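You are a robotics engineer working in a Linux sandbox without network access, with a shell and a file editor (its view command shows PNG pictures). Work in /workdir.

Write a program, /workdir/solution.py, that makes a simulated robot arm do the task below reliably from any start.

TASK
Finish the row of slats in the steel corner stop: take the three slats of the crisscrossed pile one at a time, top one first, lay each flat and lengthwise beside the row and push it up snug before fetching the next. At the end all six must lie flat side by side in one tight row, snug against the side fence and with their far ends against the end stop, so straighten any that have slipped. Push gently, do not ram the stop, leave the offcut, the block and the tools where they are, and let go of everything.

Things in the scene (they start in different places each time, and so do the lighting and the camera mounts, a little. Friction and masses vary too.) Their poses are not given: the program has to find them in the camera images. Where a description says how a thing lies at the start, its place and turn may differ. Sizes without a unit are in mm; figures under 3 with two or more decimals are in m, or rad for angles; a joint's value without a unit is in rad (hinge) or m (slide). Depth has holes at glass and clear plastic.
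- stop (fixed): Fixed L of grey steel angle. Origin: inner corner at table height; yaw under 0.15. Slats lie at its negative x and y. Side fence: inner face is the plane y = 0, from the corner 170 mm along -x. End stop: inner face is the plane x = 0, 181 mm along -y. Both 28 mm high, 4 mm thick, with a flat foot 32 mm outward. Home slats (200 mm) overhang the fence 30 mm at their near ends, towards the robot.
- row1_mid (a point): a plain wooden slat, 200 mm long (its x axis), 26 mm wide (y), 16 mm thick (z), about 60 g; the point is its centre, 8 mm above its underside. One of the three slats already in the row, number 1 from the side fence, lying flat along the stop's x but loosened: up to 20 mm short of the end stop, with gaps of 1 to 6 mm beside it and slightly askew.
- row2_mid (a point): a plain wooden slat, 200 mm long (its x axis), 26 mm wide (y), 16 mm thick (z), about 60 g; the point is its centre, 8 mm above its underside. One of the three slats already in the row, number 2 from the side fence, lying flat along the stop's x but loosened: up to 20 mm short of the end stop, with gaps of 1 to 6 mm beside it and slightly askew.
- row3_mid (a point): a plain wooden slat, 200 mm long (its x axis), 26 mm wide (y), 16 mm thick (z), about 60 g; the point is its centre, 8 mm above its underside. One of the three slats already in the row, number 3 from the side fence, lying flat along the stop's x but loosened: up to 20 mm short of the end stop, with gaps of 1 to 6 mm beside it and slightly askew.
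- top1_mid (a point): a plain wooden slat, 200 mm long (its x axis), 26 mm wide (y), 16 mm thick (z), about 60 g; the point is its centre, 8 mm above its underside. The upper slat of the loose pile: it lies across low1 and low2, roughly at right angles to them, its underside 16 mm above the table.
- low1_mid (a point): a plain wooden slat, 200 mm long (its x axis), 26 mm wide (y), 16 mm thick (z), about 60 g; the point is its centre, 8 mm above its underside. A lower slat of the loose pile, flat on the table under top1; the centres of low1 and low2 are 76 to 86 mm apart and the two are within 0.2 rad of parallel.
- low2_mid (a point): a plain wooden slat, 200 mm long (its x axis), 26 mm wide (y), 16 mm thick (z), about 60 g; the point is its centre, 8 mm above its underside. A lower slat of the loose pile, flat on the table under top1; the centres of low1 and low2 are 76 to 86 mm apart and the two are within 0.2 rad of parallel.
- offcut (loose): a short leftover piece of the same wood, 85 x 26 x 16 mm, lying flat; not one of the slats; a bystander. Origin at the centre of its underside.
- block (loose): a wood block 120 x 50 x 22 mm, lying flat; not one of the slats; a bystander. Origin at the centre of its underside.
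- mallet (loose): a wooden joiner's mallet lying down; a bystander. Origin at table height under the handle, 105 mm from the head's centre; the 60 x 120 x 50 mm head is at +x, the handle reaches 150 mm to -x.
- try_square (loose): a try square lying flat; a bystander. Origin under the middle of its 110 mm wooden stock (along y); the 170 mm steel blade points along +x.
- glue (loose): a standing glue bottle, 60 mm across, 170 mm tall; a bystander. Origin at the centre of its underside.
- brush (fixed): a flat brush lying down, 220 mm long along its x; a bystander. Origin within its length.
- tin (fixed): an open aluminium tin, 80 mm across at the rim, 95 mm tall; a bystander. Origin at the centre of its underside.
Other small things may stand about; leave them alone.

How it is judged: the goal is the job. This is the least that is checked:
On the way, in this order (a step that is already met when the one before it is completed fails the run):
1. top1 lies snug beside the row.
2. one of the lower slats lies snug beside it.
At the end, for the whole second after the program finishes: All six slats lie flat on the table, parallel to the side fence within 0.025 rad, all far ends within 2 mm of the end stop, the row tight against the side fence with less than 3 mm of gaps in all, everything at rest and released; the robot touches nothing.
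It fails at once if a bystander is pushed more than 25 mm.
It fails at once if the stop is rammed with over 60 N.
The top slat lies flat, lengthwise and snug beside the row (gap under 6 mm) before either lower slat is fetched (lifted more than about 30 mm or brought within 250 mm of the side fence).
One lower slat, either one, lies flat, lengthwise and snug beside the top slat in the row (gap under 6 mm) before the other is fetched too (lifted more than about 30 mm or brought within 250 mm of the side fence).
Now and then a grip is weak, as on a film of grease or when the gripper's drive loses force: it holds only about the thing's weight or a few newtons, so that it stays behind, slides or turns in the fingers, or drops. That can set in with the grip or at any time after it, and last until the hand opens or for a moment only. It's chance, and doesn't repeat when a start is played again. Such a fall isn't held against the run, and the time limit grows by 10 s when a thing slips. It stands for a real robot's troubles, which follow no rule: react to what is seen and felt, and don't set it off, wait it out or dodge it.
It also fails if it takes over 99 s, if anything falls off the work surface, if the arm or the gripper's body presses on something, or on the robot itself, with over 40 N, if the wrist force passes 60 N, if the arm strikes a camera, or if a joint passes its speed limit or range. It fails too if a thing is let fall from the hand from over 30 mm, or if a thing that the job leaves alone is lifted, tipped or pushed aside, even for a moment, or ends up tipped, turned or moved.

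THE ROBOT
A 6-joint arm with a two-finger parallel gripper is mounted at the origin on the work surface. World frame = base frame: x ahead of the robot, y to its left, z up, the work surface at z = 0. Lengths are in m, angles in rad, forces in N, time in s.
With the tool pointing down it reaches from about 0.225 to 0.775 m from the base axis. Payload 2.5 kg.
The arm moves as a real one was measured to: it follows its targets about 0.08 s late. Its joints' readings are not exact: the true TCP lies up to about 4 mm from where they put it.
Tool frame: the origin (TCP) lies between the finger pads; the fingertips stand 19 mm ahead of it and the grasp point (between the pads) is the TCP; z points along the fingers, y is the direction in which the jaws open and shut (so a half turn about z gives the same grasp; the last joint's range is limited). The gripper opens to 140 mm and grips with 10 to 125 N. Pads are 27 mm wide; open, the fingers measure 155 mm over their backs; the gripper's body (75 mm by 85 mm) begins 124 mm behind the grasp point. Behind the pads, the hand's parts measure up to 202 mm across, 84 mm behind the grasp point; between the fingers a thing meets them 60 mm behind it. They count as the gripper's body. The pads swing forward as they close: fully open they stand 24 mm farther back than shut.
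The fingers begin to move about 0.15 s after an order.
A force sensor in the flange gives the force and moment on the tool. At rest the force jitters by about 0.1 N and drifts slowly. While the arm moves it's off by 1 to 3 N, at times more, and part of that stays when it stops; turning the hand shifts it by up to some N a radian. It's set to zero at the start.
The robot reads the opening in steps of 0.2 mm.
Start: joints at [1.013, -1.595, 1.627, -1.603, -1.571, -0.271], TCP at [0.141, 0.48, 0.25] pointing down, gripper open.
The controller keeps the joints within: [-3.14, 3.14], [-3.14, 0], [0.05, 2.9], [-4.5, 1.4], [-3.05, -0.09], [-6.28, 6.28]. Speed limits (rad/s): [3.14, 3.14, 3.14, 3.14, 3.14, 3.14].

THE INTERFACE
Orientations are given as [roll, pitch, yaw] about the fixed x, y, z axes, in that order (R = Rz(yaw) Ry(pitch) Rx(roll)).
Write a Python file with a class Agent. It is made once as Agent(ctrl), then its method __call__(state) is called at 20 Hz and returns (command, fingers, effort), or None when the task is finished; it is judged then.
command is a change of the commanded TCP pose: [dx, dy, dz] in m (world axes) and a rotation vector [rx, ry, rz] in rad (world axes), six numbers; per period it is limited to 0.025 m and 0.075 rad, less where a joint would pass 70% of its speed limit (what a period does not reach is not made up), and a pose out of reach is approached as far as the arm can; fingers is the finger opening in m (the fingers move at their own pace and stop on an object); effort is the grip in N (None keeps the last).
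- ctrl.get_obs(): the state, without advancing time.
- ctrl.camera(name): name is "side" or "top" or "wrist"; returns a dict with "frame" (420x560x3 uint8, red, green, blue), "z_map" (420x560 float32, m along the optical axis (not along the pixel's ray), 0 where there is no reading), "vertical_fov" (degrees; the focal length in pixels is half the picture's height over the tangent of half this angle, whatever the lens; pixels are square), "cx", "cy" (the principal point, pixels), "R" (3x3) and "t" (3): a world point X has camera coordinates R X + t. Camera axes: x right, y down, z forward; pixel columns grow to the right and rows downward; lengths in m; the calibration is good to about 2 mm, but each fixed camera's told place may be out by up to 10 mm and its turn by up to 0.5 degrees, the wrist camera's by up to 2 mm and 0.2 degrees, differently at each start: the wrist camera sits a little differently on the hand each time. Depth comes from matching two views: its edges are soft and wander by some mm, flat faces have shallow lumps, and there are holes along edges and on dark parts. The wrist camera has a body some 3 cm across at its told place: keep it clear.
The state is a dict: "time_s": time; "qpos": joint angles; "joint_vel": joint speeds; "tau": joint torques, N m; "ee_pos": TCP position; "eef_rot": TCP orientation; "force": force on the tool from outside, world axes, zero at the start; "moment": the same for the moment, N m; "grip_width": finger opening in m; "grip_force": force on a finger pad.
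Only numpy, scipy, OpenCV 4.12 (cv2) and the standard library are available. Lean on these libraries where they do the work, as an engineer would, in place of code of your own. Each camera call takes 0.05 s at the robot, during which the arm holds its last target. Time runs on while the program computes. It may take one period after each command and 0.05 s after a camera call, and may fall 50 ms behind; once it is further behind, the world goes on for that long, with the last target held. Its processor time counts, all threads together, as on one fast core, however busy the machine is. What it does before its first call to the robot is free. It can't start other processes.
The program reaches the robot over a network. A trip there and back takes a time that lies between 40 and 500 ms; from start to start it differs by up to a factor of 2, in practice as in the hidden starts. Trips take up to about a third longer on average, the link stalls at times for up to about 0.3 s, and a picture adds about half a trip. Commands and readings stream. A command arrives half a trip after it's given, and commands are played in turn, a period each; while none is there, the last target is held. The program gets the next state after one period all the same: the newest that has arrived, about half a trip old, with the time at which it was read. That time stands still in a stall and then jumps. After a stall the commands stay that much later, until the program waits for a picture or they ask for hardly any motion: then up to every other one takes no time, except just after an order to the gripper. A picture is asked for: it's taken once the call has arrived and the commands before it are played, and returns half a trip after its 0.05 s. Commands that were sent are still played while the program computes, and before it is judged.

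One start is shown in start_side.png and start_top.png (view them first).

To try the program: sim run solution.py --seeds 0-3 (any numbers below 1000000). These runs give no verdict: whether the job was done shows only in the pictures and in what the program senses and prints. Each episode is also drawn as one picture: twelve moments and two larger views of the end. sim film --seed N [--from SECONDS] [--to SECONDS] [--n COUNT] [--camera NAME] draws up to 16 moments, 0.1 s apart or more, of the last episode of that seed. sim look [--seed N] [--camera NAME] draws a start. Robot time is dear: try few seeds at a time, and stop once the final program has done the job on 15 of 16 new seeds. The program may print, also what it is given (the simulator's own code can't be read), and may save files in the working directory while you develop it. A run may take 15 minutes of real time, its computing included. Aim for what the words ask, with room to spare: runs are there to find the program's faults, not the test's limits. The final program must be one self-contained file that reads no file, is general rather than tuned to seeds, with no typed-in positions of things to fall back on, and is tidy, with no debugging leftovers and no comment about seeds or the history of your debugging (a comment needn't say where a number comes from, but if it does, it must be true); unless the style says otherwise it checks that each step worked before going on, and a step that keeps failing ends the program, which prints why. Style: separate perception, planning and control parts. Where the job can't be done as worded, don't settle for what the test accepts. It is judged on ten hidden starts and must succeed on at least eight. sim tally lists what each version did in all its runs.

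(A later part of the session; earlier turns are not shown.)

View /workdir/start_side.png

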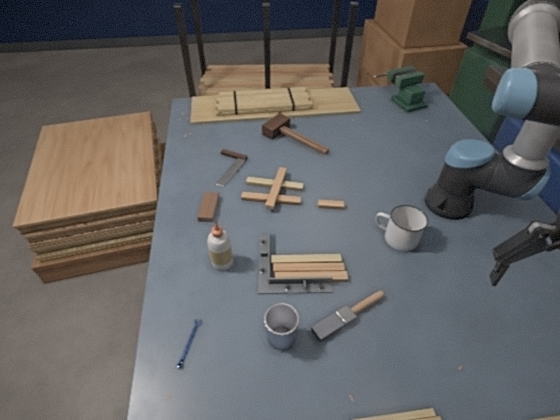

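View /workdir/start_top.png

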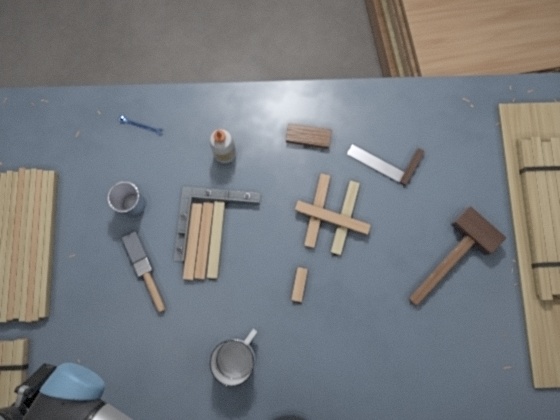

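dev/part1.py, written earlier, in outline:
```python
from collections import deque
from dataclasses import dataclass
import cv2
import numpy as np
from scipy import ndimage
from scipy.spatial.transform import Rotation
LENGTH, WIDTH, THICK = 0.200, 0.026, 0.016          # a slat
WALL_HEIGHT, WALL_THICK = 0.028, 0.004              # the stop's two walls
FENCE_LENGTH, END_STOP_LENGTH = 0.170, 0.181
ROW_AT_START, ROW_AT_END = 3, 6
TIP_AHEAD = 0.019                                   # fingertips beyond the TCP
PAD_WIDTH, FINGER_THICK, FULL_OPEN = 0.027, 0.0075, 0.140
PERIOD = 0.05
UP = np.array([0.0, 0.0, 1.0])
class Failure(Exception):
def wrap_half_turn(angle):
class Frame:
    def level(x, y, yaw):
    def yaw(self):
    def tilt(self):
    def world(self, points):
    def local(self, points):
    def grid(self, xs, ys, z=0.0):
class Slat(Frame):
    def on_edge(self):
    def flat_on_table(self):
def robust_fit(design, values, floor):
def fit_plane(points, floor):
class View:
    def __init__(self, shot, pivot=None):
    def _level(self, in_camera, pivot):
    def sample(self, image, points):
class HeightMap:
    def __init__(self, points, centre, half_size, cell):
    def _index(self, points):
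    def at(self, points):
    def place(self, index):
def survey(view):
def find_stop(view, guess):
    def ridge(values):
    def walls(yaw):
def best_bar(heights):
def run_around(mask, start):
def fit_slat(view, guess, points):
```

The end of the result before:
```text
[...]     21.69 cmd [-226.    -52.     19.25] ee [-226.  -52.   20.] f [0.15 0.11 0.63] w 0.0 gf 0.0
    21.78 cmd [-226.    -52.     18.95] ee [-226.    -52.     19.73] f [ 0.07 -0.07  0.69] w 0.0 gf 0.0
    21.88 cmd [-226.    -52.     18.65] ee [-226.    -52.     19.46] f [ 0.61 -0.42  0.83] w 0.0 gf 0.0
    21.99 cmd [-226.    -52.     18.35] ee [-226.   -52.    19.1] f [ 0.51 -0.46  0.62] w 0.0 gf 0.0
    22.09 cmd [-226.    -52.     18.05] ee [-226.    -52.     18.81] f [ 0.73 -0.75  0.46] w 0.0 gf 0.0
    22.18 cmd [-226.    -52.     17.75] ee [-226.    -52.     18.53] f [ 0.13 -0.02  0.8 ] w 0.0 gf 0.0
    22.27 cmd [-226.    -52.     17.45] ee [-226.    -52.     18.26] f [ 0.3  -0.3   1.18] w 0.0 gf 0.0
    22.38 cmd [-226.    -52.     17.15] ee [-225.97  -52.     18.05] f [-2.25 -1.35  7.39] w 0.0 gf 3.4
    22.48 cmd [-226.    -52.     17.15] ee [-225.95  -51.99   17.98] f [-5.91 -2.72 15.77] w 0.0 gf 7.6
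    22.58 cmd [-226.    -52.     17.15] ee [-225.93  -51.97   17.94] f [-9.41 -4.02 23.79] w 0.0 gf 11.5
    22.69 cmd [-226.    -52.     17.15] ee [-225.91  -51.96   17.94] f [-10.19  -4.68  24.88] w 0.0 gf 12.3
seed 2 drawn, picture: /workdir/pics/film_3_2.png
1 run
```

```bash
cd /workdir/dev; cat > t2.py <<'E'
from part1 import *
import pickle,time
np.set_printoptions(precision=1,suppress=True,linewidth=200)
pics,log=pickle.load(open('e0.pkl','rb'))
stop,pile,by=survey(View(pics[0][1]));o=[]
for n,d,st in pics[1:]:
    v=View(d,st['ee_pos']); s=find_stop(v,stop); print(s.origin*1e3,s.yaw)
    xs=np.arange(.02,-.23,-.00033);ys=np.arange(.02,-.11,-.00033)
    im=v.sample(v.brightness,s.grid(xs,ys,.016)); 
    im=np.dstack([np.nan_to_num(im)]*3).astype('u1')
    for y in (0,-.026,-.052,-.078): im[::6,int(round((.02-y)/.00033))]=(0,0,255)
    for x in (0,-.2): im[int(round((.02-x)/.00033)),::6]=(0,0,255)
    o.append(im)
    ys=np.arange(.008,-.0041,-.001);print(ys*1e3)
    print(np.nanmean(v.sample(v.height,s.grid(np.arange(-.16,-.1,.001),ys,.028)),0)*1e3)
    print(np.nanmean(v.sample(v.brightness,s.grid(np.arange(-.16,-.1,.001),ys,.028)),0))
    print(np.nanmean(v.sample(v.height,s.grid(ys,np.arange(-.16,-.1,.001),.028)),1)*1e3)
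    print(np.nanmean(v.sample(v.brightness,s.grid(ys,np.arange(-.16,-.1,.001),.028)),1))
cv2.imwrite('a.png',np.hstack(o))
E
python3 t2.py
```

View /workdir/dev/a.png

```text
[653.  240.9   0. ] -0.10626118114291104
[ 8.  7.  6.  5.  4.  3.  2.  1.  0. -1. -2. -3. -4.]
[ 4.3  4.4  5.8 11.9 21.1 26.4 27.5 26.8 24.6 20.9 16.9 14.1 13.6]
[112.9 109.3 108.5 119.1 139.6 149.  149.8 137.7 101.3  67.5  54.4  55.7  61.7]
[ 4.5  4.4  5.3 10.9 21.3 26.9 27.8 27.2 25.2 21.6 17.4 12.8  8.1]
[ 98.7  95.4  94.8 102.9 125.2 139.7 142.6 131.6 100.9  75.4  69.3  67.6  65.9]
[652.4 241.2   0. ] -0.10167365838723567
[ 8.  7.  6.  5.  4.  3.  2.  1.  0. -1. -2. -3. -4.]
[ 4.4  4.4  6.7 13.3 22.1 26.7 27.7 27.  25.  21.7 18.4 16.5 16.1]
[111.9 109.3 109.4 124.8 144.8 150.7 148.9 127.6  87.3  61.4  56.4  58.5  61. ]
[ 4.7  4.3  4.9 10.1 21.  27.  27.7 27.4 25.  21.3 17.3 13.1  8.9]
[ 96.6  95.2  92.8  99.5 124.  139.2 142.  133.2 102.   74.1  69.9  68.6  65.7]
```

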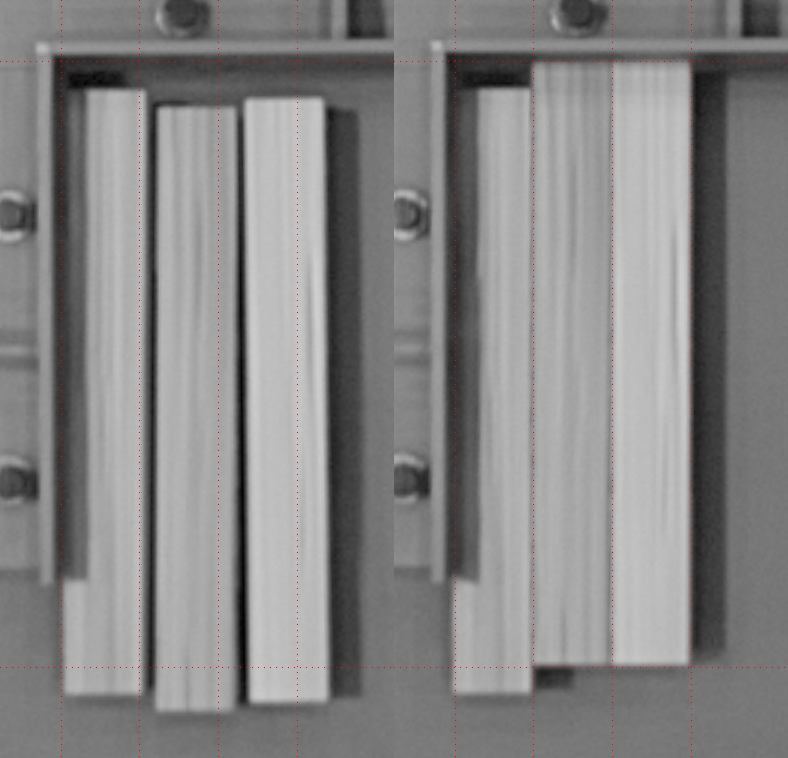

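```bash
cd /workdir/dev; cat > part2.py <<'E'


def find_held_slat(view, hand):
    """For a slat in the hand: how far it reaches along the hand's x, and its centre's height."""
    p = hand.local(view.points[view.wood & view.valid & (view.height > 0.007)])
    p = p[(np.abs(p[:, 1]) < 0.007) & (p[:, 0] > PAD_WIDTH * 0.7) & (p[:, 0] < 0.15)]
    if len(p) < 150:
        return None
    (z, slope), _ = robust_fit(np.c_[np.ones(len(p)), p[:, 0]], p[:, 2], 0.0015)
    reach = np.percentile(p[np.abs(z + slope * p[:, 0] - p[:, 2]) < 0.004, 0], 99.7)
    return reach, z + slope * (reach - LENGTH / 2)


@dataclass
class Row:
    """The row as seen in the stop's frame."""
    count: int
    edges: np.ndarray       # y of its outer side, near the far and the near end
    ends: np.ndarray        # x of each lane's near end, from the fence outward
    flat: bool

    @property
    def slack(self):
        """Gaps across the row in all; NaN or negative if a slat is missing."""
        gaps = -self.edges - self.count * WIDTH
        return gaps.max() if gaps.min() > -0.003 else np.nan

    @property
    def shortfalls(self):
        """How far each slat stands off the end stop."""
        home = min(-LENGTH + 0.001, max(-LENGTH, np.nanmax(np.r_[self.ends, -np.inf])))
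        return home - self.ends


def outer_edge(view, grid, places):
    """Where the wood ends along the first axis of a grid that runs outward from the row."""
    raised = (view.sample(view.height, grid) > 0.7 * THICK) & (view.sample(view.wood, grid) > 0.5)
    covered = np.flatnonzero(raised.mean(axis=1) > 0.5)
    if len(covered) == 0:
        return np.nan
    profile = np.nan_to_num(view.sample(view.brightness, grid)).mean(axis=1)
    contrast = np.abs(ndimage.gaussian_filter1d(profile, 2, order=1))
    near = np.flatnonzero(np.abs(places - places[covered[-1]]) < 0.0025)
    sharpest = near[contrast[near].argmax()]
    return places[sharpest if contrast[sharpest] > 2.0 else covered[-1]]


def measure_row(view, stop, count):
    step = 0.00025
    across = np.arange(-count * WIDTH + 0.015, -count * WIDTH - 0.035, -step)
    edges = [outer_edge(view, stop.grid(np.arange(x - 0.01, x + 0.01, 0.001), across, THICK)
                        .swapaxes(0, 1), across) for x in (-0.04, -0.17)]
    along = np.arange(-LENGTH + 0.015, -LENGTH - 0.07, -step)
    lanes = -(np.arange(count) + 0.5) * WIDTH
    ends = [outer_edge(view, stop.grid(along, np.arange(y - 0.006, y + 0.006, 0.001), THICK), along)
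            for y in lanes]
    tops = view.sample(view.height, stop.grid(np.arange(-0.18, -0.07, 0.002), lanes, THICK))
    flat = bool((np.mean(np.abs(tops - THICK) < 0.003, axis=0) > 0.9).all())
    return Row(count, np.array(edges), np.array(ends), flat)


# =============================================================================
# Control
# =============================================================================

GRIP = 25.0
POINT_DOWN = Rotation.from_euler("x", np.pi)


def hand_down(yaw):
    """Tool pointing down, its x along `yaw`; the jaws open across that direction."""
    return Rotation.from_euler("z", yaw) * POINT_DOWN


class Arm:
    """Keeps the commanded pose and turns motions into one command per period."""

    SPEED, ACCELERATION, TURN_SPEED, TURN_ACCELERATION = 0.42, 1.5, 1.2, 5.0
    OVERLAP = 0.3           # share of a leg's time during which the next leg has begun
    CREEP, CREEP_LEAD = 0.006, 0.0018

    def __init__(self, ctrl):
        self.ctrl = ctrl
        self.state = ctrl.get_obs()
        self.fingers = FULL_OPEN
        self.pos, self.rot = self.measured_pose()

    def measured_pose(self):
        return np.array(self.state["ee_pos"]), Rotation.from_euler("xyz", self.state["eef_rot"])

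    @property
    def holding(self):
        return 0.7 * THICK < self.state["grip_width"] < WIDTH + 0.006

    def command(self, shift=(0, 0, 0), turn=(0, 0, 0)):
        self.pos = self.pos + shift
        self.rot = Rotation.from_rotvec(turn) * self.rot
        return np.r_[shift, turn], self.fingers, GRIP

    def wait(self, periods):
        for _ in range(periods):
            yield self.command()

    def wait_until(self, condition, timeout):
        for _ in range(int(timeout / PERIOD)):
            if condition():
                return True
            yield self.command()
        return False

    def _steps(self, poses, speed):
        """Per-period shifts and turns through `poses`, with rounded corners."""
        legs, start, previous = [], 0, 0
        pos, rot = self.pos, self.rot
        for next_pos, next_rot in poses:
            leg = np.r_[next_pos - pos, (next_rot * rot.inv()).as_rotvec()]
            distance, angle = np.linalg.norm(leg[:3]), np.linalg.norm(leg[3:])
            seconds = np.pi * max(distance / speed / 2, np.sqrt(distance / self.ACCELERATION / 2),
                                  angle / self.TURN_SPEED / 2, np.sqrt(angle / self.TURN_ACCELERATION / 2))
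            periods = max(2, int(np.ceil(seconds / PERIOD)))
            start += previous - int(self.OVERLAP * min(previous, periods))
            legs.append((start, np.outer(-np.diff(np.cos(np.linspace(0, np.pi, periods + 1))) / 2, leg)))
            pos, rot, previous = next_pos, next_rot, periods
        steps = np.zeros((start + previous, 6))
        for first, leg in legs:
            steps[first:first + len(leg)] += leg
        return steps

    def move(self, *poses, speed=SPEED, unless=None):
        """Go through (position, rotation) poses; brake and return False if `unless()` comes true."""
        for step in self._steps(poses, speed):
            if unless and unless():
                for share in (0.7, 0.4, 0.15):
                    yield self.command(share * step[:3], share * step[3:])
                return False
            yield self.command(step[:3], step[3:])
        return True

    def shift(self, offset, **options):
        return self.move((self.pos + offset, self.rot), **options)

    def descend(self, pos):
        """Go down to `pos` through what should be free space; go back up and return False on a bump."""
        start, rest = self.pos, self.state["force"][2]
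        clear = yield from self.move((pos, self.rot), speed=0.08,
                                     unless=lambda: self.state["force"][2] - rest > 12.0)
        if not clear:
            yield from self.move((start, self.rot))
        return clear

    def push(self, direction, free, limit, lead, by_pads=True):
        """Advance until something resists, at most `limit`; creep after the first `free` metres.

        The readings come late, so the command never gets more than a set lead ahead of the
        measured position: that bounds the contact force however long the link stalls.
        Returns whether there was contact.
        """
        start = self.pos
        rest = deque([self.state["force"] @ direction], maxlen=12)
        for _ in range(int(12.0 / PERIOD)):
            force = self.state["force"] @ direction
            if np.median(rest) - force > 6.0 or (by_pads and self.state["grip_force"] > 1.5):
                return True
            rest.append(force)
            sent, done = (self.pos - start) @ direction, (self.state["ee_pos"] - start) @ direction
            if done > limit - 0.0005:
                break
            quick = min(free, done + lead, sent + 0.03 * PERIOD)
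            slow = min(done + self.CREEP_LEAD, sent + self.CREEP * PERIOD)
            yield self.command(direction * (min(limit, max(sent, quick, slow)) - sent))
        return False

    def grip(self):
        """Shut the fingers until they stop; returns whether they hold something slat-sized."""
        self.fingers = 0.0
        yield from self.wait_until(lambda: self.state["grip_width"] < WIDTH + 0.004, 2.0)
        yield from self.wait_until(lambda: self.state["grip_force"] > GRIP / 2 or not self.holding, 0.5)
        return self.holding

    def open_to(self, opening):
        self.fingers = opening
        if not (yield from self.wait_until(lambda: self.state["grip_width"] > opening - 0.002, 2.5)):
            raise Failure("the fingers do not open")

    def look(self):
        """A wrist picture from the present pose."""
        yield from self.wait(3)
        shot = self.ctrl.camera("wrist")
        yield from self.wait(1)
        yield from self.wait_until(lambda: np.abs(self.state["joint_vel"]).max() < 0.02, 1.0)
        pos, rot = self.measured_pose()
        if np.linalg.norm(pos - self.pos) > 0.002 or (rot * self.rot.inv()).magnitude() > 0.01:
            self.pos, self.rot = pos, rot       # the controller has cut some command short
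        return View(shot, self.pos)


# =============================================================================
# Planning
# =============================================================================

TIP_CLEARANCE = 0.0045      # fingertips above what lies under them
LAY_GAP = 0.016             # room for a finger between the row and a slat being laid
END_GAP = 0.004             # a slat is laid this far short of the end stop
APPROACH = 0.006            # a push begins this far from the slat
CREEP_ZONE = 0.003          # and slows down this far from where it should meet resistance
CAMERA_AHEAD = 0.068        # of the TCP, along the tool's x
ATTEMPTS = 5


@dataclass
class Grasp:
    pos: np.ndarray
    rot: Rotation
    opening: float
    offset: float           # from the slat's centre, along the tool's x
    depth: float            # fingertips below the slat's upper face


def plan_grasp(view, slat, yaw):
    """A grasp across the slat, near its middle, with room for both fingers; None if there is none.

    Of the two ways round, the one nearer to `yaw` is taken.
    """
    if slat.tilt < 0.04:
        axes = Frame.level(0, 0, slat.yaw).axes
    else:
        axes = slat.axes
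    if np.cos(slat.yaw - yaw) < 0:
        axes = axes * [-1, -1, 1]
    frame = Frame(slat.origin, axes)
    p = frame.local(view.points[view.valid & (view.height < 0.1)])
    p = p[(np.abs(p[:, 0]) < 0.06) & (np.abs(p[:, 1]) < 0.04) & (np.abs(p[:, 1]) > slat.width / 2 + 0.004)]
    options = []
    for offset in (0.0, 0.01, -0.01, 0.02, -0.02, 0.035, -0.035):
        for play in (0.012, 0.007, 0.004):
            opening = slat.width + 2 * play
            under = p[(np.abs(p[:, 0] - offset) < PAD_WIDTH / 2 + 0.004)
                      & (np.abs(p[:, 1]) < opening / 2 + FINGER_THICK + 0.002)]
            if len(under) < 50:
                continue
            depth = min(THICK - TIP_CLEARANCE, -np.percentile(under[:, 2], 96) - 0.003)
            if depth > 0.007:
                pos = frame.world([offset, 0, TIP_AHEAD - depth]) + view.table_z * UP
                grasp = Grasp(pos, Rotation.from_matrix(axes) * POINT_DOWN, opening, offset, depth)
                options.append((abs(offset) - 3 * play - 4 * depth, grasp))
    return min(options, key=lambda option: option[0])[1] if options else None


class Job:
    """The task, step by step. Every method that moves the arm is a generator of commands."""

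    def __init__(self, ctrl, arm):
        self.ctrl, self.arm = ctrl, arm
        self.stop = self.pile = self.bystanders = self.row = None
        self.table_z = 0.0      # at the stop, in the arm's readings
        self.waiting = []       # slats of the pile whose turn has not come

    def say(self, text):
        print(f"{self.arm.state['time_s']:5.1f} s  {text}")

    def run(self):
        self.stop, self.pile, self.bystanders = survey(View(self.ctrl.camera("top")))
        self.row = yield from self.inspect_row(ROW_AT_START)
        if np.isnan(self.row.slack):
            raise Failure("the wrist camera does not show three slats in the stop")
        for count in range(ROW_AT_START + 1, ROW_AT_END + 1):
            yield from self.add_slat(count)
        yield from self.straighten()

    # --- looking

    def at_stop(self, x, y, tip_height):
        """The hand's pose, square to the stop, with the fingertips at this place in its frame."""
        return self.stop.world([x, y, self.table_z + tip_height + TIP_AHEAD]), hand_down(self.stop.yaw)

    def look_from(self, pos):
        """Rise clear of the work, open the hand out of the camera's way and take a picture."""
        arm = self.arm
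        if arm.pos[2] < 0.08:
            yield from arm.shift(0.03 * UP)
        arm.fingers = FULL_OPEN
        above = np.r_[arm.pos[:2], max(arm.pos[2], 0.12)]
        way = [(above, arm.rot)] if np.linalg.norm(pos[:2] - arm.pos[:2]) > 0.12 else []
        yield from arm.move(*way, (pos, hand_down(self.stop.yaw)))
        return (yield from arm.look())

    def inspect_row(self, count):
        for height in (0.155, 0.2):
            pos, _ = self.at_stop(-0.085 - CAMERA_AHEAD, -0.075, height)
            view = yield from self.look_from(pos)
            stop = find_stop(view, self.stop)
            if stop:
                self.stop, self.table_z = stop, view.table_z
                return measure_row(view, stop, count)
        raise Failure("the wrist camera does not show the stop")

    def is_loose(self, points):
        """Which points belong neither to the row nor to a bystander."""
        x, y, z = self.stop.local(points).T
        in_row = ((x > -LENGTH - 0.03) & (x < 0.005) & (y > self.row.edges.min() - 0.001) & (y < 0.005)
                  & (z < THICK + 0.004))
        return ~in_row & (z > self.bystanders.at(points) + 0.004)

    def look_for_slats(self, place, count, height):
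        pos = np.r_[place[:2], height] + self.stop.axes[:, 0] * (0.03 - CAMERA_AHEAD)
        view = yield from self.look_from(pos)
        return view, find_slats(view, place, count, self.is_loose)

    def choose_slat(self):
        """The pile's next slat: the top one, else the one nearer to the row."""
        count = ROW_AT_END - self.row.count
        place = np.mean([slat.origin for slat in self.waiting], axis=0) if self.waiting else self.pile
        for height in (0.19, 0.24, 0.29):
            view, slats = yield from self.look_for_slats(place, count, height)
            if len(slats) == count:
                slats.sort(key=lambda slat: (slat.origin[2] < 1.5 * THICK, -self.stop.local(slat.origin)[1]))
                self.waiting = slats[1:]
                return view, slats[0]
            if slats:
                place = np.mean([slat.origin for slat in slats], axis=0)
        raise Failure(f"the pile shows {len(slats)} slats instead of {count}")

    def find_again(self, place):
        """The slat in work, after it was last known to be near `place`."""
        beside_row = self.stop.world([-LENGTH / 2, self.row.edges.min() - WIDTH, 0])
        for place in (place, (self.pile + beside_row) / 2, beside_row, self.pile):
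            for _ in range(2):
                view, slats = yield from self.look_for_slats(place, len(self.waiting) + 1, 0.22)
                for other in self.waiting:
                    misfits = [np.linalg.norm(slat.origin - other.origin)
                               + 0.05 * abs(wrap_half_turn(slat.yaw - other.yaw)) for slat in slats]
                    if misfits and min(misfits) < 0.025:
                        slats.pop(int(np.argmin(misfits)))
                if not slats:
                    break
                if np.linalg.norm(slats[0].origin[:2] - place[:2]) < 0.07:
                    return view, slats[0]
                place = slats[0].origin
        raise Failure("the slat in work cannot be found")

    # --- one slat

    def add_slat(self, count):
        view, slat = yield from self.choose_slat()
        for _ in range(ATTEMPTS):
            if self.lies_beside_row(slat):
                place = self.stop.local(slat.origin)
                place[1] -= 0.5 * PAD_WIDTH * abs(wrap_half_turn(slat.yaw - self.stop.yaw))
            else:
                place = yield from self.fetch(view, slat)
            if place is None:
                self.say("the slat is not in the hand; looking for it")
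                view, slat = yield from self.find_again(self.lost_at)
                continue
            yield from self.push_to_fence(place[0], place[1] - WIDTH / 2, count)
            row = yield from self.inspect_row(count)
            if row.flat and row.slack < 0.003 and row.shortfalls[-1] > 0.012:
                yield from self.push_to_end_stop(row, [count - 2])
                row = yield from self.inspect_row(count)
            if row.flat and row.slack < 0.003 and row.shortfalls[-1] <= 0.012:
                self.say(f"slat {count} is snug")
                self.row = row
                return
            self.say(f"slat {count} is not snug yet")
            view, slat = yield from self.find_again(self.stop.world(place))
        raise Failure(f"slat {count} is not in the row after {ATTEMPTS} attempts")

    def lies_beside_row(self, slat):
        """Whether pushing alone will bring the slat home."""
        x, y, _ = self.stop.local(slat.origin)
        gap = self.row.edges.min() - y - WIDTH / 2
        askew = abs(wrap_half_turn(slat.yaw - self.stop.yaw))
        return (slat.flat_on_table and -0.015 < gap < 0.03 and askew < 0.25
                and -LENGTH / 2 - 0.06 < x < -LENGTH / 2 + 0.002)

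    def fetch(self, view, slat):
        """Pick the slat up and lay it beside the row.

        Returns its centre in the stop's frame, or None if it was lost (near `lost_at`).
        """
        arm = self.arm
        self.lost_at = slat.origin
        grasp = plan_grasp(view, slat, self.stop.yaw)
        if grasp is None:
            raise Failure("there is no room for the fingers beside the slat")
        arm.fingers = grasp.opening
        yield from arm.move((grasp.pos - grasp.rot.apply([0, 0, 0.03]), grasp.rot))
        if not (yield from arm.descend(grasp.pos)):
            return None
        yield from arm.wait(2)
        if not (yield from arm.grip()):
            yield from arm.open_to(grasp.opening)
            return None
        y = self.row.edges.min() - LAY_GAP - WIDTH / 2
        x = -END_GAP - LENGTH / 2
        carried = yield from arm.move(*self.plan_carry(slat, grasp, x, y), speed=0.3,
                                      unless=lambda: not arm.holding)
        laid = carried and (yield from self.lay(y))
        if not laid:
            self.lost_at = np.array(arm.state["ee_pos"])
            return None
        return np.array([x, y, 0.0])

    def plan_carry(self, slat, grasp, x, y):
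        """Poses that take the held slat to above (x, y), low, and squared up before it nears the stop."""
        start = self.stop.local(grasp.pos)
        x += grasp.offset
        bend_y = y if start[1] > y - 0.08 else min(y, max(start[1], -END_STOP_LENGTH - 0.04))
        corners = np.array([start[:2], [x, bend_y], [x, y]])
        turn = wrap_half_turn(slat.yaw - self.stop.yaw)
        below = max(WALL_HEIGHT - 0.006, slat.origin[2] - THICK + LENGTH / 2 * abs(slat.axes[2, 0]))
        for share in np.linspace(0, 2, 25):
            centre = [np.interp(share, [0, 1, 2], corners[:, axis]) for axis in (0, 1)]
            swept = Frame.level(*self.stop.world([*centre, 0])[:2], self.stop.yaw + turn * max(0, 1 - share))
            outline = swept.grid(np.linspace(-0.5, 0.5, 21) * LENGTH - grasp.offset, [-WIDTH, 0.0, WIDTH])
            below = max(below, self.bystanders.at(outline).max())
        tip_height = below + 0.014 + THICK - grasp.depth
        lift = self.at_stop(*start[:2], tip_height)[0], grasp.rot
        return [lift] + [self.at_stop(*corner, tip_height) for corner in corners[1:]]

    def lay(self, y):
        """See how the slat sits in the hand, set it down on the table at `y` and let go."""
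        arm = self.arm
        view = yield from arm.look()
        held = find_held_slat(view, Frame.level(*arm.pos[:2], self.stop.yaw))
        if held is None or not arm.holding:
            arm.fingers = WIDTH + 0.01
            yield from arm.wait(8)
            return False
        reach, top = held
        over, rot = self.at_stop(-END_GAP - reach, y, 0.0)
        down_z = max(arm.pos[2] - (top - THICK) + 0.0005, over[2] + 0.002)
        yield from arm.move((np.r_[over[:2], arm.pos[2]], rot))
        lowered = yield from arm.move((np.r_[over[:2], down_z + 0.002], rot), speed=0.06,
                                      unless=lambda: not arm.holding)
        if lowered:
            yield from arm.push(-UP, 0.0, 0.002, 0.0, by_pads=False)
        laid = lowered and arm.holding
        yield from arm.open_to(WIDTH + 0.008)
        return laid

    # --- pushing

    def push_to_fence(self, x, outer_y, count):
        """With the back of the shut fingers, push the slat whose outer side is at (x, outer_y)."""
        arm = self.arm
        y = outer_y - FINGER_THICK - APPROACH
        hover = self.at_stop(x, y, THICK + 0.01)
        if arm.pos[2] < hover[0][2]:
            yield from arm.shift((hover[0][2] - arm.pos[2]) * UP)
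        arm.fingers = 0.0
        yield from arm.move(hover)
        if (yield from arm.descend(self.at_stop(x, y, TIP_CLEARANCE)[0])):
            travel = -count * WIDTH - FINGER_THICK - y
            towards = self.stop.axes[:, 1]
            yield from arm.push(towards, travel - CREEP_ZONE, travel + 0.008, lead=0.006)
            yield from arm.shift(-0.007 * towards)

    def push_to_end_stop(self, row, pairs):
        """Push slats home two at a time, a finger's edge on each; `pairs` holds each first lane."""
        arm = self.arm
        towards = self.stop.axes[:, 0]
        arm.fingers = WIDTH - FINGER_THICK
        for index, lane in enumerate(pairs):
            passed = row.ends[pairs[max(0, index - 1)] + 2 * (index > 0):lane + 2]
            x = np.nan_to_num(passed, nan=-LENGTH - 0.03).min() - PAD_WIDTH / 2 - APPROACH
            y = -(lane + 1) * WIDTH
            low = self.at_stop(x, y, TIP_CLEARANCE)
            if index == 0:
                yield from arm.move(self.at_stop(x, y, THICK + 0.015))
                if not (yield from arm.descend(low[0])):
                    return
            else:
                yield from arm.shift((x - self.stop.local(arm.pos)[0]) * towards)
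                yield from arm.move(low)
            travel = -LENGTH - PAD_WIDTH / 2 - x
            yield from arm.push(towards, travel - CREEP_ZONE, travel + 0.008, lead=0.004)
            yield from arm.shift(-0.007 * towards)

    def straighten(self):
        """Push the full row against both walls until the camera finds it tight."""
        row = self.row
        for attempt in range(ATTEMPTS):
            if not row.flat or np.isnan(row.slack):
                raise Failure("the six slats no longer lie flat side by side")
            short = ~(row.shortfalls < 0.001)
            self.say(f"gaps {row.slack * 1000:.1f} mm, ends short by {np.round(row.shortfalls * 1000, 1)} mm")
            if not short.any() and row.slack < 0.0015:
                return
            if attempt == ATTEMPTS - 1:
                break
            if short.any():
                pairs = [lane for lane in range(0, row.count, 2) if short[lane:lane + 2].any()]
                yield from self.push_to_end_stop(row, pairs)
            else:
                yield from self.push_to_fence(-FENCE_LENGTH / 2 - 0.01, row.edges.min(), row.count)
            row = yield from self.inspect_row(row.count)
        raise Failure("the row does not come tight")


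class Agent:
    def __init__(self, ctrl):
        self.arm = Arm(ctrl)
        self.job = Job(ctrl, self.arm)
        self.commands = self.job.run()

    def __call__(self, state):
        self.arm.state = state
        try:
            return next(self.commands)
        except StopIteration:
            self.job.say("done")
        except Failure as reason:
            self.job.say(f"giving up: {reason}")
        return None
E
cat part1.py part2.py > ../solution.py; rm part2.py
cat > tail.py <<'E'


# ---- development logging
import pickle, time
_A=Agent
class _C:
    def __init__(s,c): s.c=c; s.pics=[]
    def get_obs(s): return s.c.get_obs()
    def camera(s,n):
        d=s.c.camera(n); s.pics.append((n,d,s.c.get_obs())); return d
class Agent(_A):
    def __init__(s,ctrl):
        s.cc=_C(ctrl); s.log=[]; super().__init__(s.cc)
    def __call__(s,st):
        try: r=super().__call__(st)
        except Exception:
            import traceback; print(traceback.format_exc()); r=None
        s.log.append((st,s.arm.pos,s.arm.fingers))
        if r is None:
            fn='/workdir/dev/logs/%d.pkl'%(time.time()*1000%1e8); print(fn)
            pickle.dump((s.cc.pics,s.log),open(fn,'wb'))
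        return r
E
mkdir -p logs; cat > run.sh <<'E'
cd /workdir; cat solution.py $2 dev/tail.py > dev/dbg.py; sim run dev/dbg.py --seeds $1
E
sh run.sh 3
```

```text
seed 3: ran (54.78 s, 0.15 s of it while the program computed)
  peaks (forces smoothed over 0.04 s; joint_speed as a share of its limit): {'wrist_N': 19.39, 'joint_speed': 0.38}
  printed:
     17.8 s  slat 4 is snug
     30.1 s  slat 5 is snug
     43.2 s  slat 6 is snug
     43.2 s  gaps -0.2 mm, ends short by [18.   6.3 11.3  3.   3.5  3.3] mm
     53.4 s  gaps -0.5 mm, ends short by [0.  0.  0.  0.3 0.3 0.3] mm
     53.4 s  done
    /workdir/dev/logs/15434709.pkl
seed 3 drawn, picture: /workdir/pics/film_4_3.png
1 run
```

View /workdir/pics/film_4_3.png

```bash
cd /workdir; cat > dev/l.py <<'E'
import pickle,sys,numpy as np
np.set_printoptions(precision=1,suppress=True,linewidth=200)
pics,log=pickle.load(open(sys.argv[1],'rb')); a,b,k=float(sys.argv[2]),float(sys.argv[3]),int(sys.argv[4])
for st,p,f in [l for l in log if a<=l[0]['time_s']<=b][::k]: print('%.2f'%st['time_s'],p*1e3,st['ee_pos']*1e3,st['force'],'%.0f w %.1f gf %.1f'%(f*1e3,st['grip_width']*1e3,st['grip_force']))
E
python3 dev/l.py dev/logs/15434709.pkl 5 18 3
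```

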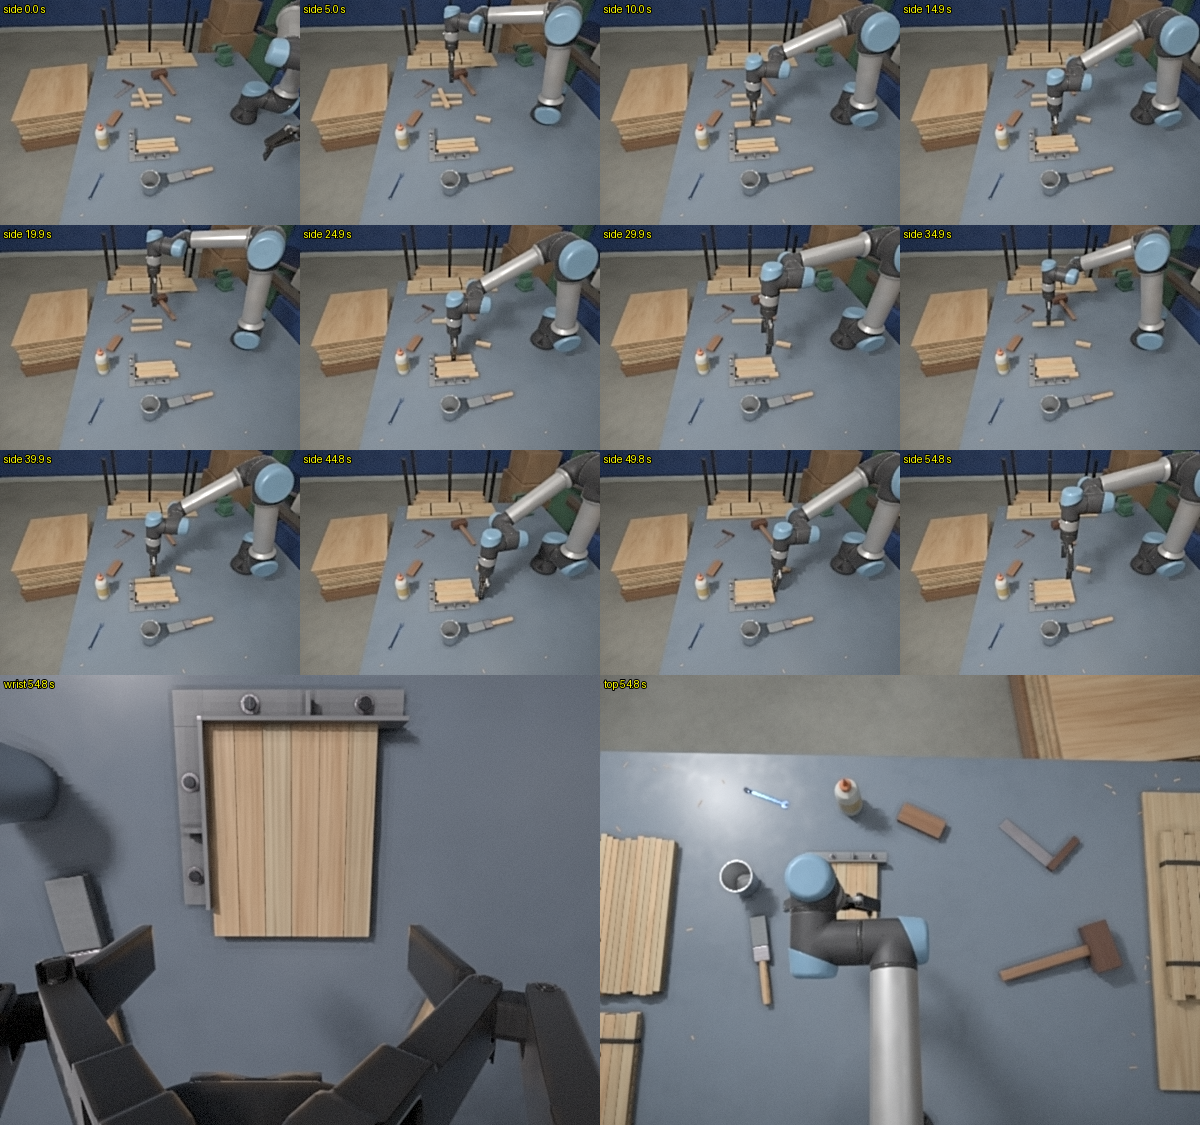

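```text
5.04 [ 555.7 -195.4  169.9] [ 549.9 -195.2  184.1] [ 0.6 -2.3 -0.9] 49 w 96.8 gf 0.0
5.19 [ 560.9 -195.6  157.4] [ 553.1 -195.3  176.3] [-0.1 -2.   0.4] 49 w 59.3 gf 0.0
5.35 [ 566.8 -195.8  143.2] [ 557.6 -195.5  165.4] [ 0.6 -2.5 -0.1] 49 w 48.5 gf 0.0
5.49 [ 573.  -196.   128.2] [ 562.8 -195.7  153.1] [ 0.3 -3.1 -1.1] 49 w 48.5 gf 0.0
5.65 [ 579.2 -196.2  113.4] [ 569.1 -195.9  137.8] [ 0.2 -2.5  0.4] 49 w 48.5 gf 0.0
5.80 [ 584.9 -196.4   99.6] [ 575.3 -196.1  122.7] [-0.9 -3.3 -1. ] 49 w 48.5 gf 0.0
5.95 [ 589.8 -196.5   87.9] [ 581.4 -196.2  108.2] [-0.3 -3.1 -0.6] 49 w 48.5 gf 0.0
6.10 [ 593.5 -196.6   79. ] [ 586.8 -196.4   95.1] [-0.8 -3.7 -0.6] 49 w 48.5 gf 0.0
6.24 [ 595.8 -196.7   73.3] [ 591.  -196.5   84.8] [-2.4 -2.8  0.4] 49 w 48.5 gf 0.0
6.40 [ 596.6 -196.7   71.4] [ 594.4 -196.6   76.6] [-1.2 -2.4 -1.3] 49 w 48.5 gf 0.0
6.55 [ 596.6 -196.7   67. ] [ 596.2 -196.7   72.3] [-1.9 -2.8 -0.6] 49 w 48.5 gf 0.0
6.71 [ 596.6 -196.7   56.4] [ 596.7 -196.8   70.3] [-1.7 -2.5  0.3] 49 w 48.5 gf 0.0
6.85 [ 596.6 -196.7   45.8] [ 596.7 -196.8   63.5] [-2.3 -3.  -0.7] 49 w 48.5 gf 0.0
7.00 [ 596.6 -196.7   41.4] [ 596.7 -196.7   52.3] [-1.3 -3.4 -0.1] 49 w 48.5 gf 0.0
7.15 [ 596.6 -196.7   41.4] [ 596.6 -196.7   43.5] [-0.9 -3.1 -1.7] 0 w 48.5 gf 0.0
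7.30 [ 596.6 -196.7   41.4] [ 596.6 -196.7   41.4] [-1.3 -3.1 -0.7] 0 w 48.5 gf 0.0
7.44 [ 596.6 -196.7   41.4] [ 596.6 -196.7   41.4] [-1.5 -3.1 -0.6] 0 w 46.2 gf 0.0
7.60 [ 596.6 -196.7   46.4] [ 596.8 -196.8   41.6] [-1.3 -3.3  1.3] 0 w 24.4 gf 25.1
7.75 [ 596.6 -196.7   60.1] [ 596.7 -196.8   41.6] [-1.2 -3.3 -1.2] 0 w 24.4 gf 24.9
7.89 [ 596.1 -193.3   61.4] [ 596.4 -196.6   47.8] [-2.  -3.5 -1.3] 0 w 24.4 gf 24.9
8.05 [ 594.4 -183.3   61.4] [ 596.8 -196.6   60.4] [-1.4 -3.9  0.1] 0 w 24.4 gf 24.9
8.20 [ 591.8 -167.4   61.4] [ 595.8 -192.1   61.4] [-2.2 -4.4 -1.7] 0 w 24.4 gf 24.9
8.35 [ 588.3 -146.6   61.4] [ 594.  -181.2   61.3] [-0.8 -3.8 -0.7] 0 w 24.4 gf 24.9
8.49 [ 584.3 -122.2   61.4] [ 591.5 -165.6   61.3] [-1.1 -4.2 -1.6] 0 w 24.4 gf 24.9
8.65 [579.9 -95.8  61.4] [ 587.8 -143.1   61.3] [-0.3 -2.8 -0.3] 0 w 24.4 gf 24.9
8.79 [575.5 -69.1  61.4] [ 583.9 -119.8   61.4] [-1.1 -3.2 -0.9] 0 w 24.4 gf 24.9
8.94 [571.3 -43.9  61.4] [579.6 -93.4  61.4] [ 0.6 -3.6 -1.3] 0 w 24.4 gf 24.9
9.09 [567.7 -21.7  61.4] [575.2 -66.8  61.4] [ 0.3 -2.7 -1.1] 0 w 24.4 gf 24.9
9.23 [564.7  -4.   61.4] [571.2 -43.1  61.4] [ 0.2 -2.2 -1.5] 0 w 24.4 gf 24.9
9.40 [562.8   8.1  61.4] [567.2 -18.9  61.4] [-0.2 -2.7 -0.6] 0 w 24.4 gf 24.9
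9.53 [561.7  20.7  61.4] [564.7  -3.6  61.4] [-0.1 -2.4 -0. ] 0 w 24.4 gf 24.9
9.68 [561.   52.5  61.4] [562.7   8.2  61.4] [ 0.  -2.6 -0.7] 0 w 24.4 gf 24.9
9.85 [560.3  91.9  61.4] [561.6  24.8  61.4] [ 0.4 -4.5 -0.9] 0 w 24.4 gf 24.9
9.98 [559.8 116.1  61.4] [561.1  54.   61.3] [ 0.5 -3.8 -2.5] 0 w 24.4 gf 24.9
10.13 [559.8 117.8  61.4] [560.3  92.5  61.4] [-0.4 -1.4 -0.7] 0 w 24.4 gf 24.9
10.50 [561.  117.8  61.4] [559.7 117.9  61.4] [-0.3 -2.4 -1. ] 0 w 24.4 gf 24.9
10.64 [562.2 117.9  60.4] [559.8 117.8  61.4] [-0.8 -2.4 -1.5] 0 w 24.4 gf 24.9
10.80 [562.2 117.9  55.4] [562.  117.9  61.2] [ 0.2 -2.2 -1. ] 0 w 24.4 gf 24.9
10.94 [562.2 117.9  47.6] [562.2 117.9  58.9] [ 0.1 -2.3 -0.6] 0 w 24.4 gf 24.9
11.08 [562.2 117.9  39. ] [562.2 117.9  53.1] [ 0.6 -1.7 -1.5] 0 w 24.4 gf 24.9
11.25 [562.2 117.9  31.9] [562.  117.9  45.1] [-0.6 -2.  -1.8] 0 w 24.4 gf 24.9
11.40 [562.2 117.9  28.2] [562.2 117.9  38.7] [ 0.2 -2.  -1.6] 0 w 24.4 gf 24.9
11.54 [562.2 117.9  28. ] [562.1 117.9  32.1] [-0.2 -2.2 -1.1] 0 w 24.4 gf 24.9
11.70 [562.2 117.9  27.4] [562.1 117.9  28.2] [ 0.  -2.3 -1.2] 0 w 24.4 gf 24.9
11.84 [562.2 117.9  26.5] [562.1 117.9  27.8] [-0.1 -2.  -1.4] 0 w 24.4 gf 24.9
12.00 [562.2 117.9  26. ] [562.1 117.9  27. ] [ 0.4 -1.9 -1.2] 0 w 24.4 gf 24.9
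12.15 [562.2 117.9  26. ] [562.1 117.9  26.1] [ 0.2 -2.2 -1.2] 34 w 24.4 gf 24.9
12.29 [562.2 117.9  26. ] [562.1 117.9  25.9] [ 0.3 -2.  -1. ] 34 w 24.4 gf 24.9
12.44 [562.2 117.9  27.4] [562.2 117.9  26. ] [ 0.3 -2.2 -0.7] 34 w 33.6 gf 0.0
12.60 [562.2 117.9  41.7] [562.2 117.9  26. ] [ 0.2 -2.1 -0.6] 34 w 34.0 gf 0.0
12.75 [562.1 116.1  46.9] [561.9 117.9  31.9] [ 0.3 -2.8 -1.7] 0 w 34.0 gf 0.0
12.90 [560.8  98.   46.9] [562.4 117.8  45.1] [ 0.7 -1.4 -0.5] 0 w 34.0 gf 0.0
13.04 [560.3  91.3  46.3] [561.7 111.   47. ] [ 0.4 -1.1 -0.6] 0 w 31.7 gf 0.0
13.20 [560.3  91.3  38. ] [560.6  94.6  47. ] [ 0.2 -2.8 -0.6] 0 w 0.2 gf 0.0
13.35 [560.3  91.3  27.9] [560.5  91.2  44.7] [ 0.2 -2.5  0.3] 0 w 0.0 gf 0.0
13.49 [560.2  92.8  25.4] [560.4  91.3  35.8] [ 1.2 -1.8 -0.6] 0 w 0.0 gf 0.0
13.65 [560.2  97.3  25.4] [560.2  91.3  26.7] [ 1.  -1.8 -1.3] 0 w 0.0 gf 0.0
13.80 [560.1 100.   25.4] [560.2  94.   25.3] [-0.5 -2.5  0.2] 0 w 0.0 gf 0.0
13.95 [560.  103.5  25.4] [560.2  97.5  25.4] [ 0.1 -2.6 -0.5] 0 w 0.0 gf 0.0
14.10 [560.  107.   25.4] [560.1 101.   25.4] [-0.4 -1.7 -0.7] 0 w -0.0 gf 0.0
14.25 [559.9 110.2  25.4] [560.  104.2  25.4] [ 0.1 -2.3 -0.9] 0 w -0.0 gf 0.1
14.40 [559.8 113.7  25.4] [560.  107.7  25.4] [ 0.4 -3.1 -0.9] 0 w -0.0 gf 0.1
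14.55 [559.8 116.7  25.4] [559.9 110.7  25.4] [-0.3 -2.7 -0.9] 0 w -0.0 gf 0.1
14.70 [559.7 120.4  25.4] [559.8 114.4  25.4] [-0.4 -2.  -0.8] 0 w -0.0 gf 0.1
14.84 [559.7 120.6  25.4] [559.8 117.5  25.4] [-0.4 -3.4 -1. ] 0 w -0.0 gf 0.2
14.93 [559.7 121.3  25.4] [559.7 119.7  25.4] [-0.2 -2.5 -0.6] 0 w -0.0 gf 0.2
14.93 [559.7 121.5  25.4] [559.7 119.7  25.4] [-0.2 -2.5 -0.6] 0 w -0.0 gf 0.2
15.29 [559.7 122.4  25.4] [559.7 120.7  25.4] [-0.2 -3.1 -0.6] 0 w -0.0 gf 0.2
15.44 [559.7 123.3  25.4] [559.7 121.5  25.4] [-0.2 -3.5 -1.1] 0 w -0.0 gf 0.2
15.59 [559.7 124.2  25.4] [559.7 122.4  25.4] [-0.  -3.3 -1. ] 0 w -0.0 gf 0.2
15.75 [559.6 125.1  25.4] [559.7 123.3  25.4] [ 1.  -3.1 -0.7] 0 w -0.0 gf 0.3
15.89 [559.6 125.9  25.4] [559.7 124.1  25.4] [ 0.9 -3.4 -0.5] 0 w -0.0 gf 0.3
16.04 [559.6 126.8  25.4] [559.6 125.1  25.4] [ 0.3 -3.5 -0.5] 0 w -0.0 gf 0.3
16.20 [559.7 123.6  25.4] [559.6 125.5  25.4] [ 0.  -7.9 -0.2] 0 w -0.0 gf 2.5
16.35 [559.7 120.1  26.9] [559.6 125.7  25.4] [ -0.1 -10.8   0. ] 0 w -0.0 gf 4.2
16.50 [559.7 120.1  43.7] [559.7 122.5  25.4] [-0.1 -2.6 -0.6] 0 w -0.0 gf 0.0
16.65 [559.7 120.1  55.4] [559.4 120.1  29. ] [-0.5 -2.4 -1.8] 0 w -0.0 gf 0.0
16.78 [554.3 124.3  68.5] [559.7 120.1  44.1] [ 0.5 -2.1 -0.9] 140 w -0.0 gf 0.0
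16.95 [540.4 135.3 102.2] [559.4 120.4  56.3] [ 0.4 -1.8 -1.2] 140 w -0.0 gf 0.0
17.07 [524.1 148.1 141.8] [553.9 124.4  68.5] [ 0.9 -2.  -1.5] 140 w 14.0 gf 0.0
17.24 [512.4 157.2 169.9] [538.8 136.4 105.8] [-0.  -3.3 -2.4] 140 w 55.7 gf 0.0
17.40 [510.  159.1 175.9] [522.4 149.6 146.6] [-0.2 -2.3 -0.7] 140 w 95.2 gf 0.0
17.55 [510.  159.1 175.9] [512.3 157.7 171.7] [-0.8 -1.8  1.2] 140 w 132.7 gf 0.0
17.93 [510.1 157.9 176. ] [510.  159.1 175.9] [ 0.9 -1.9 -0.5] 140 w 140.1 gf 0.0
```

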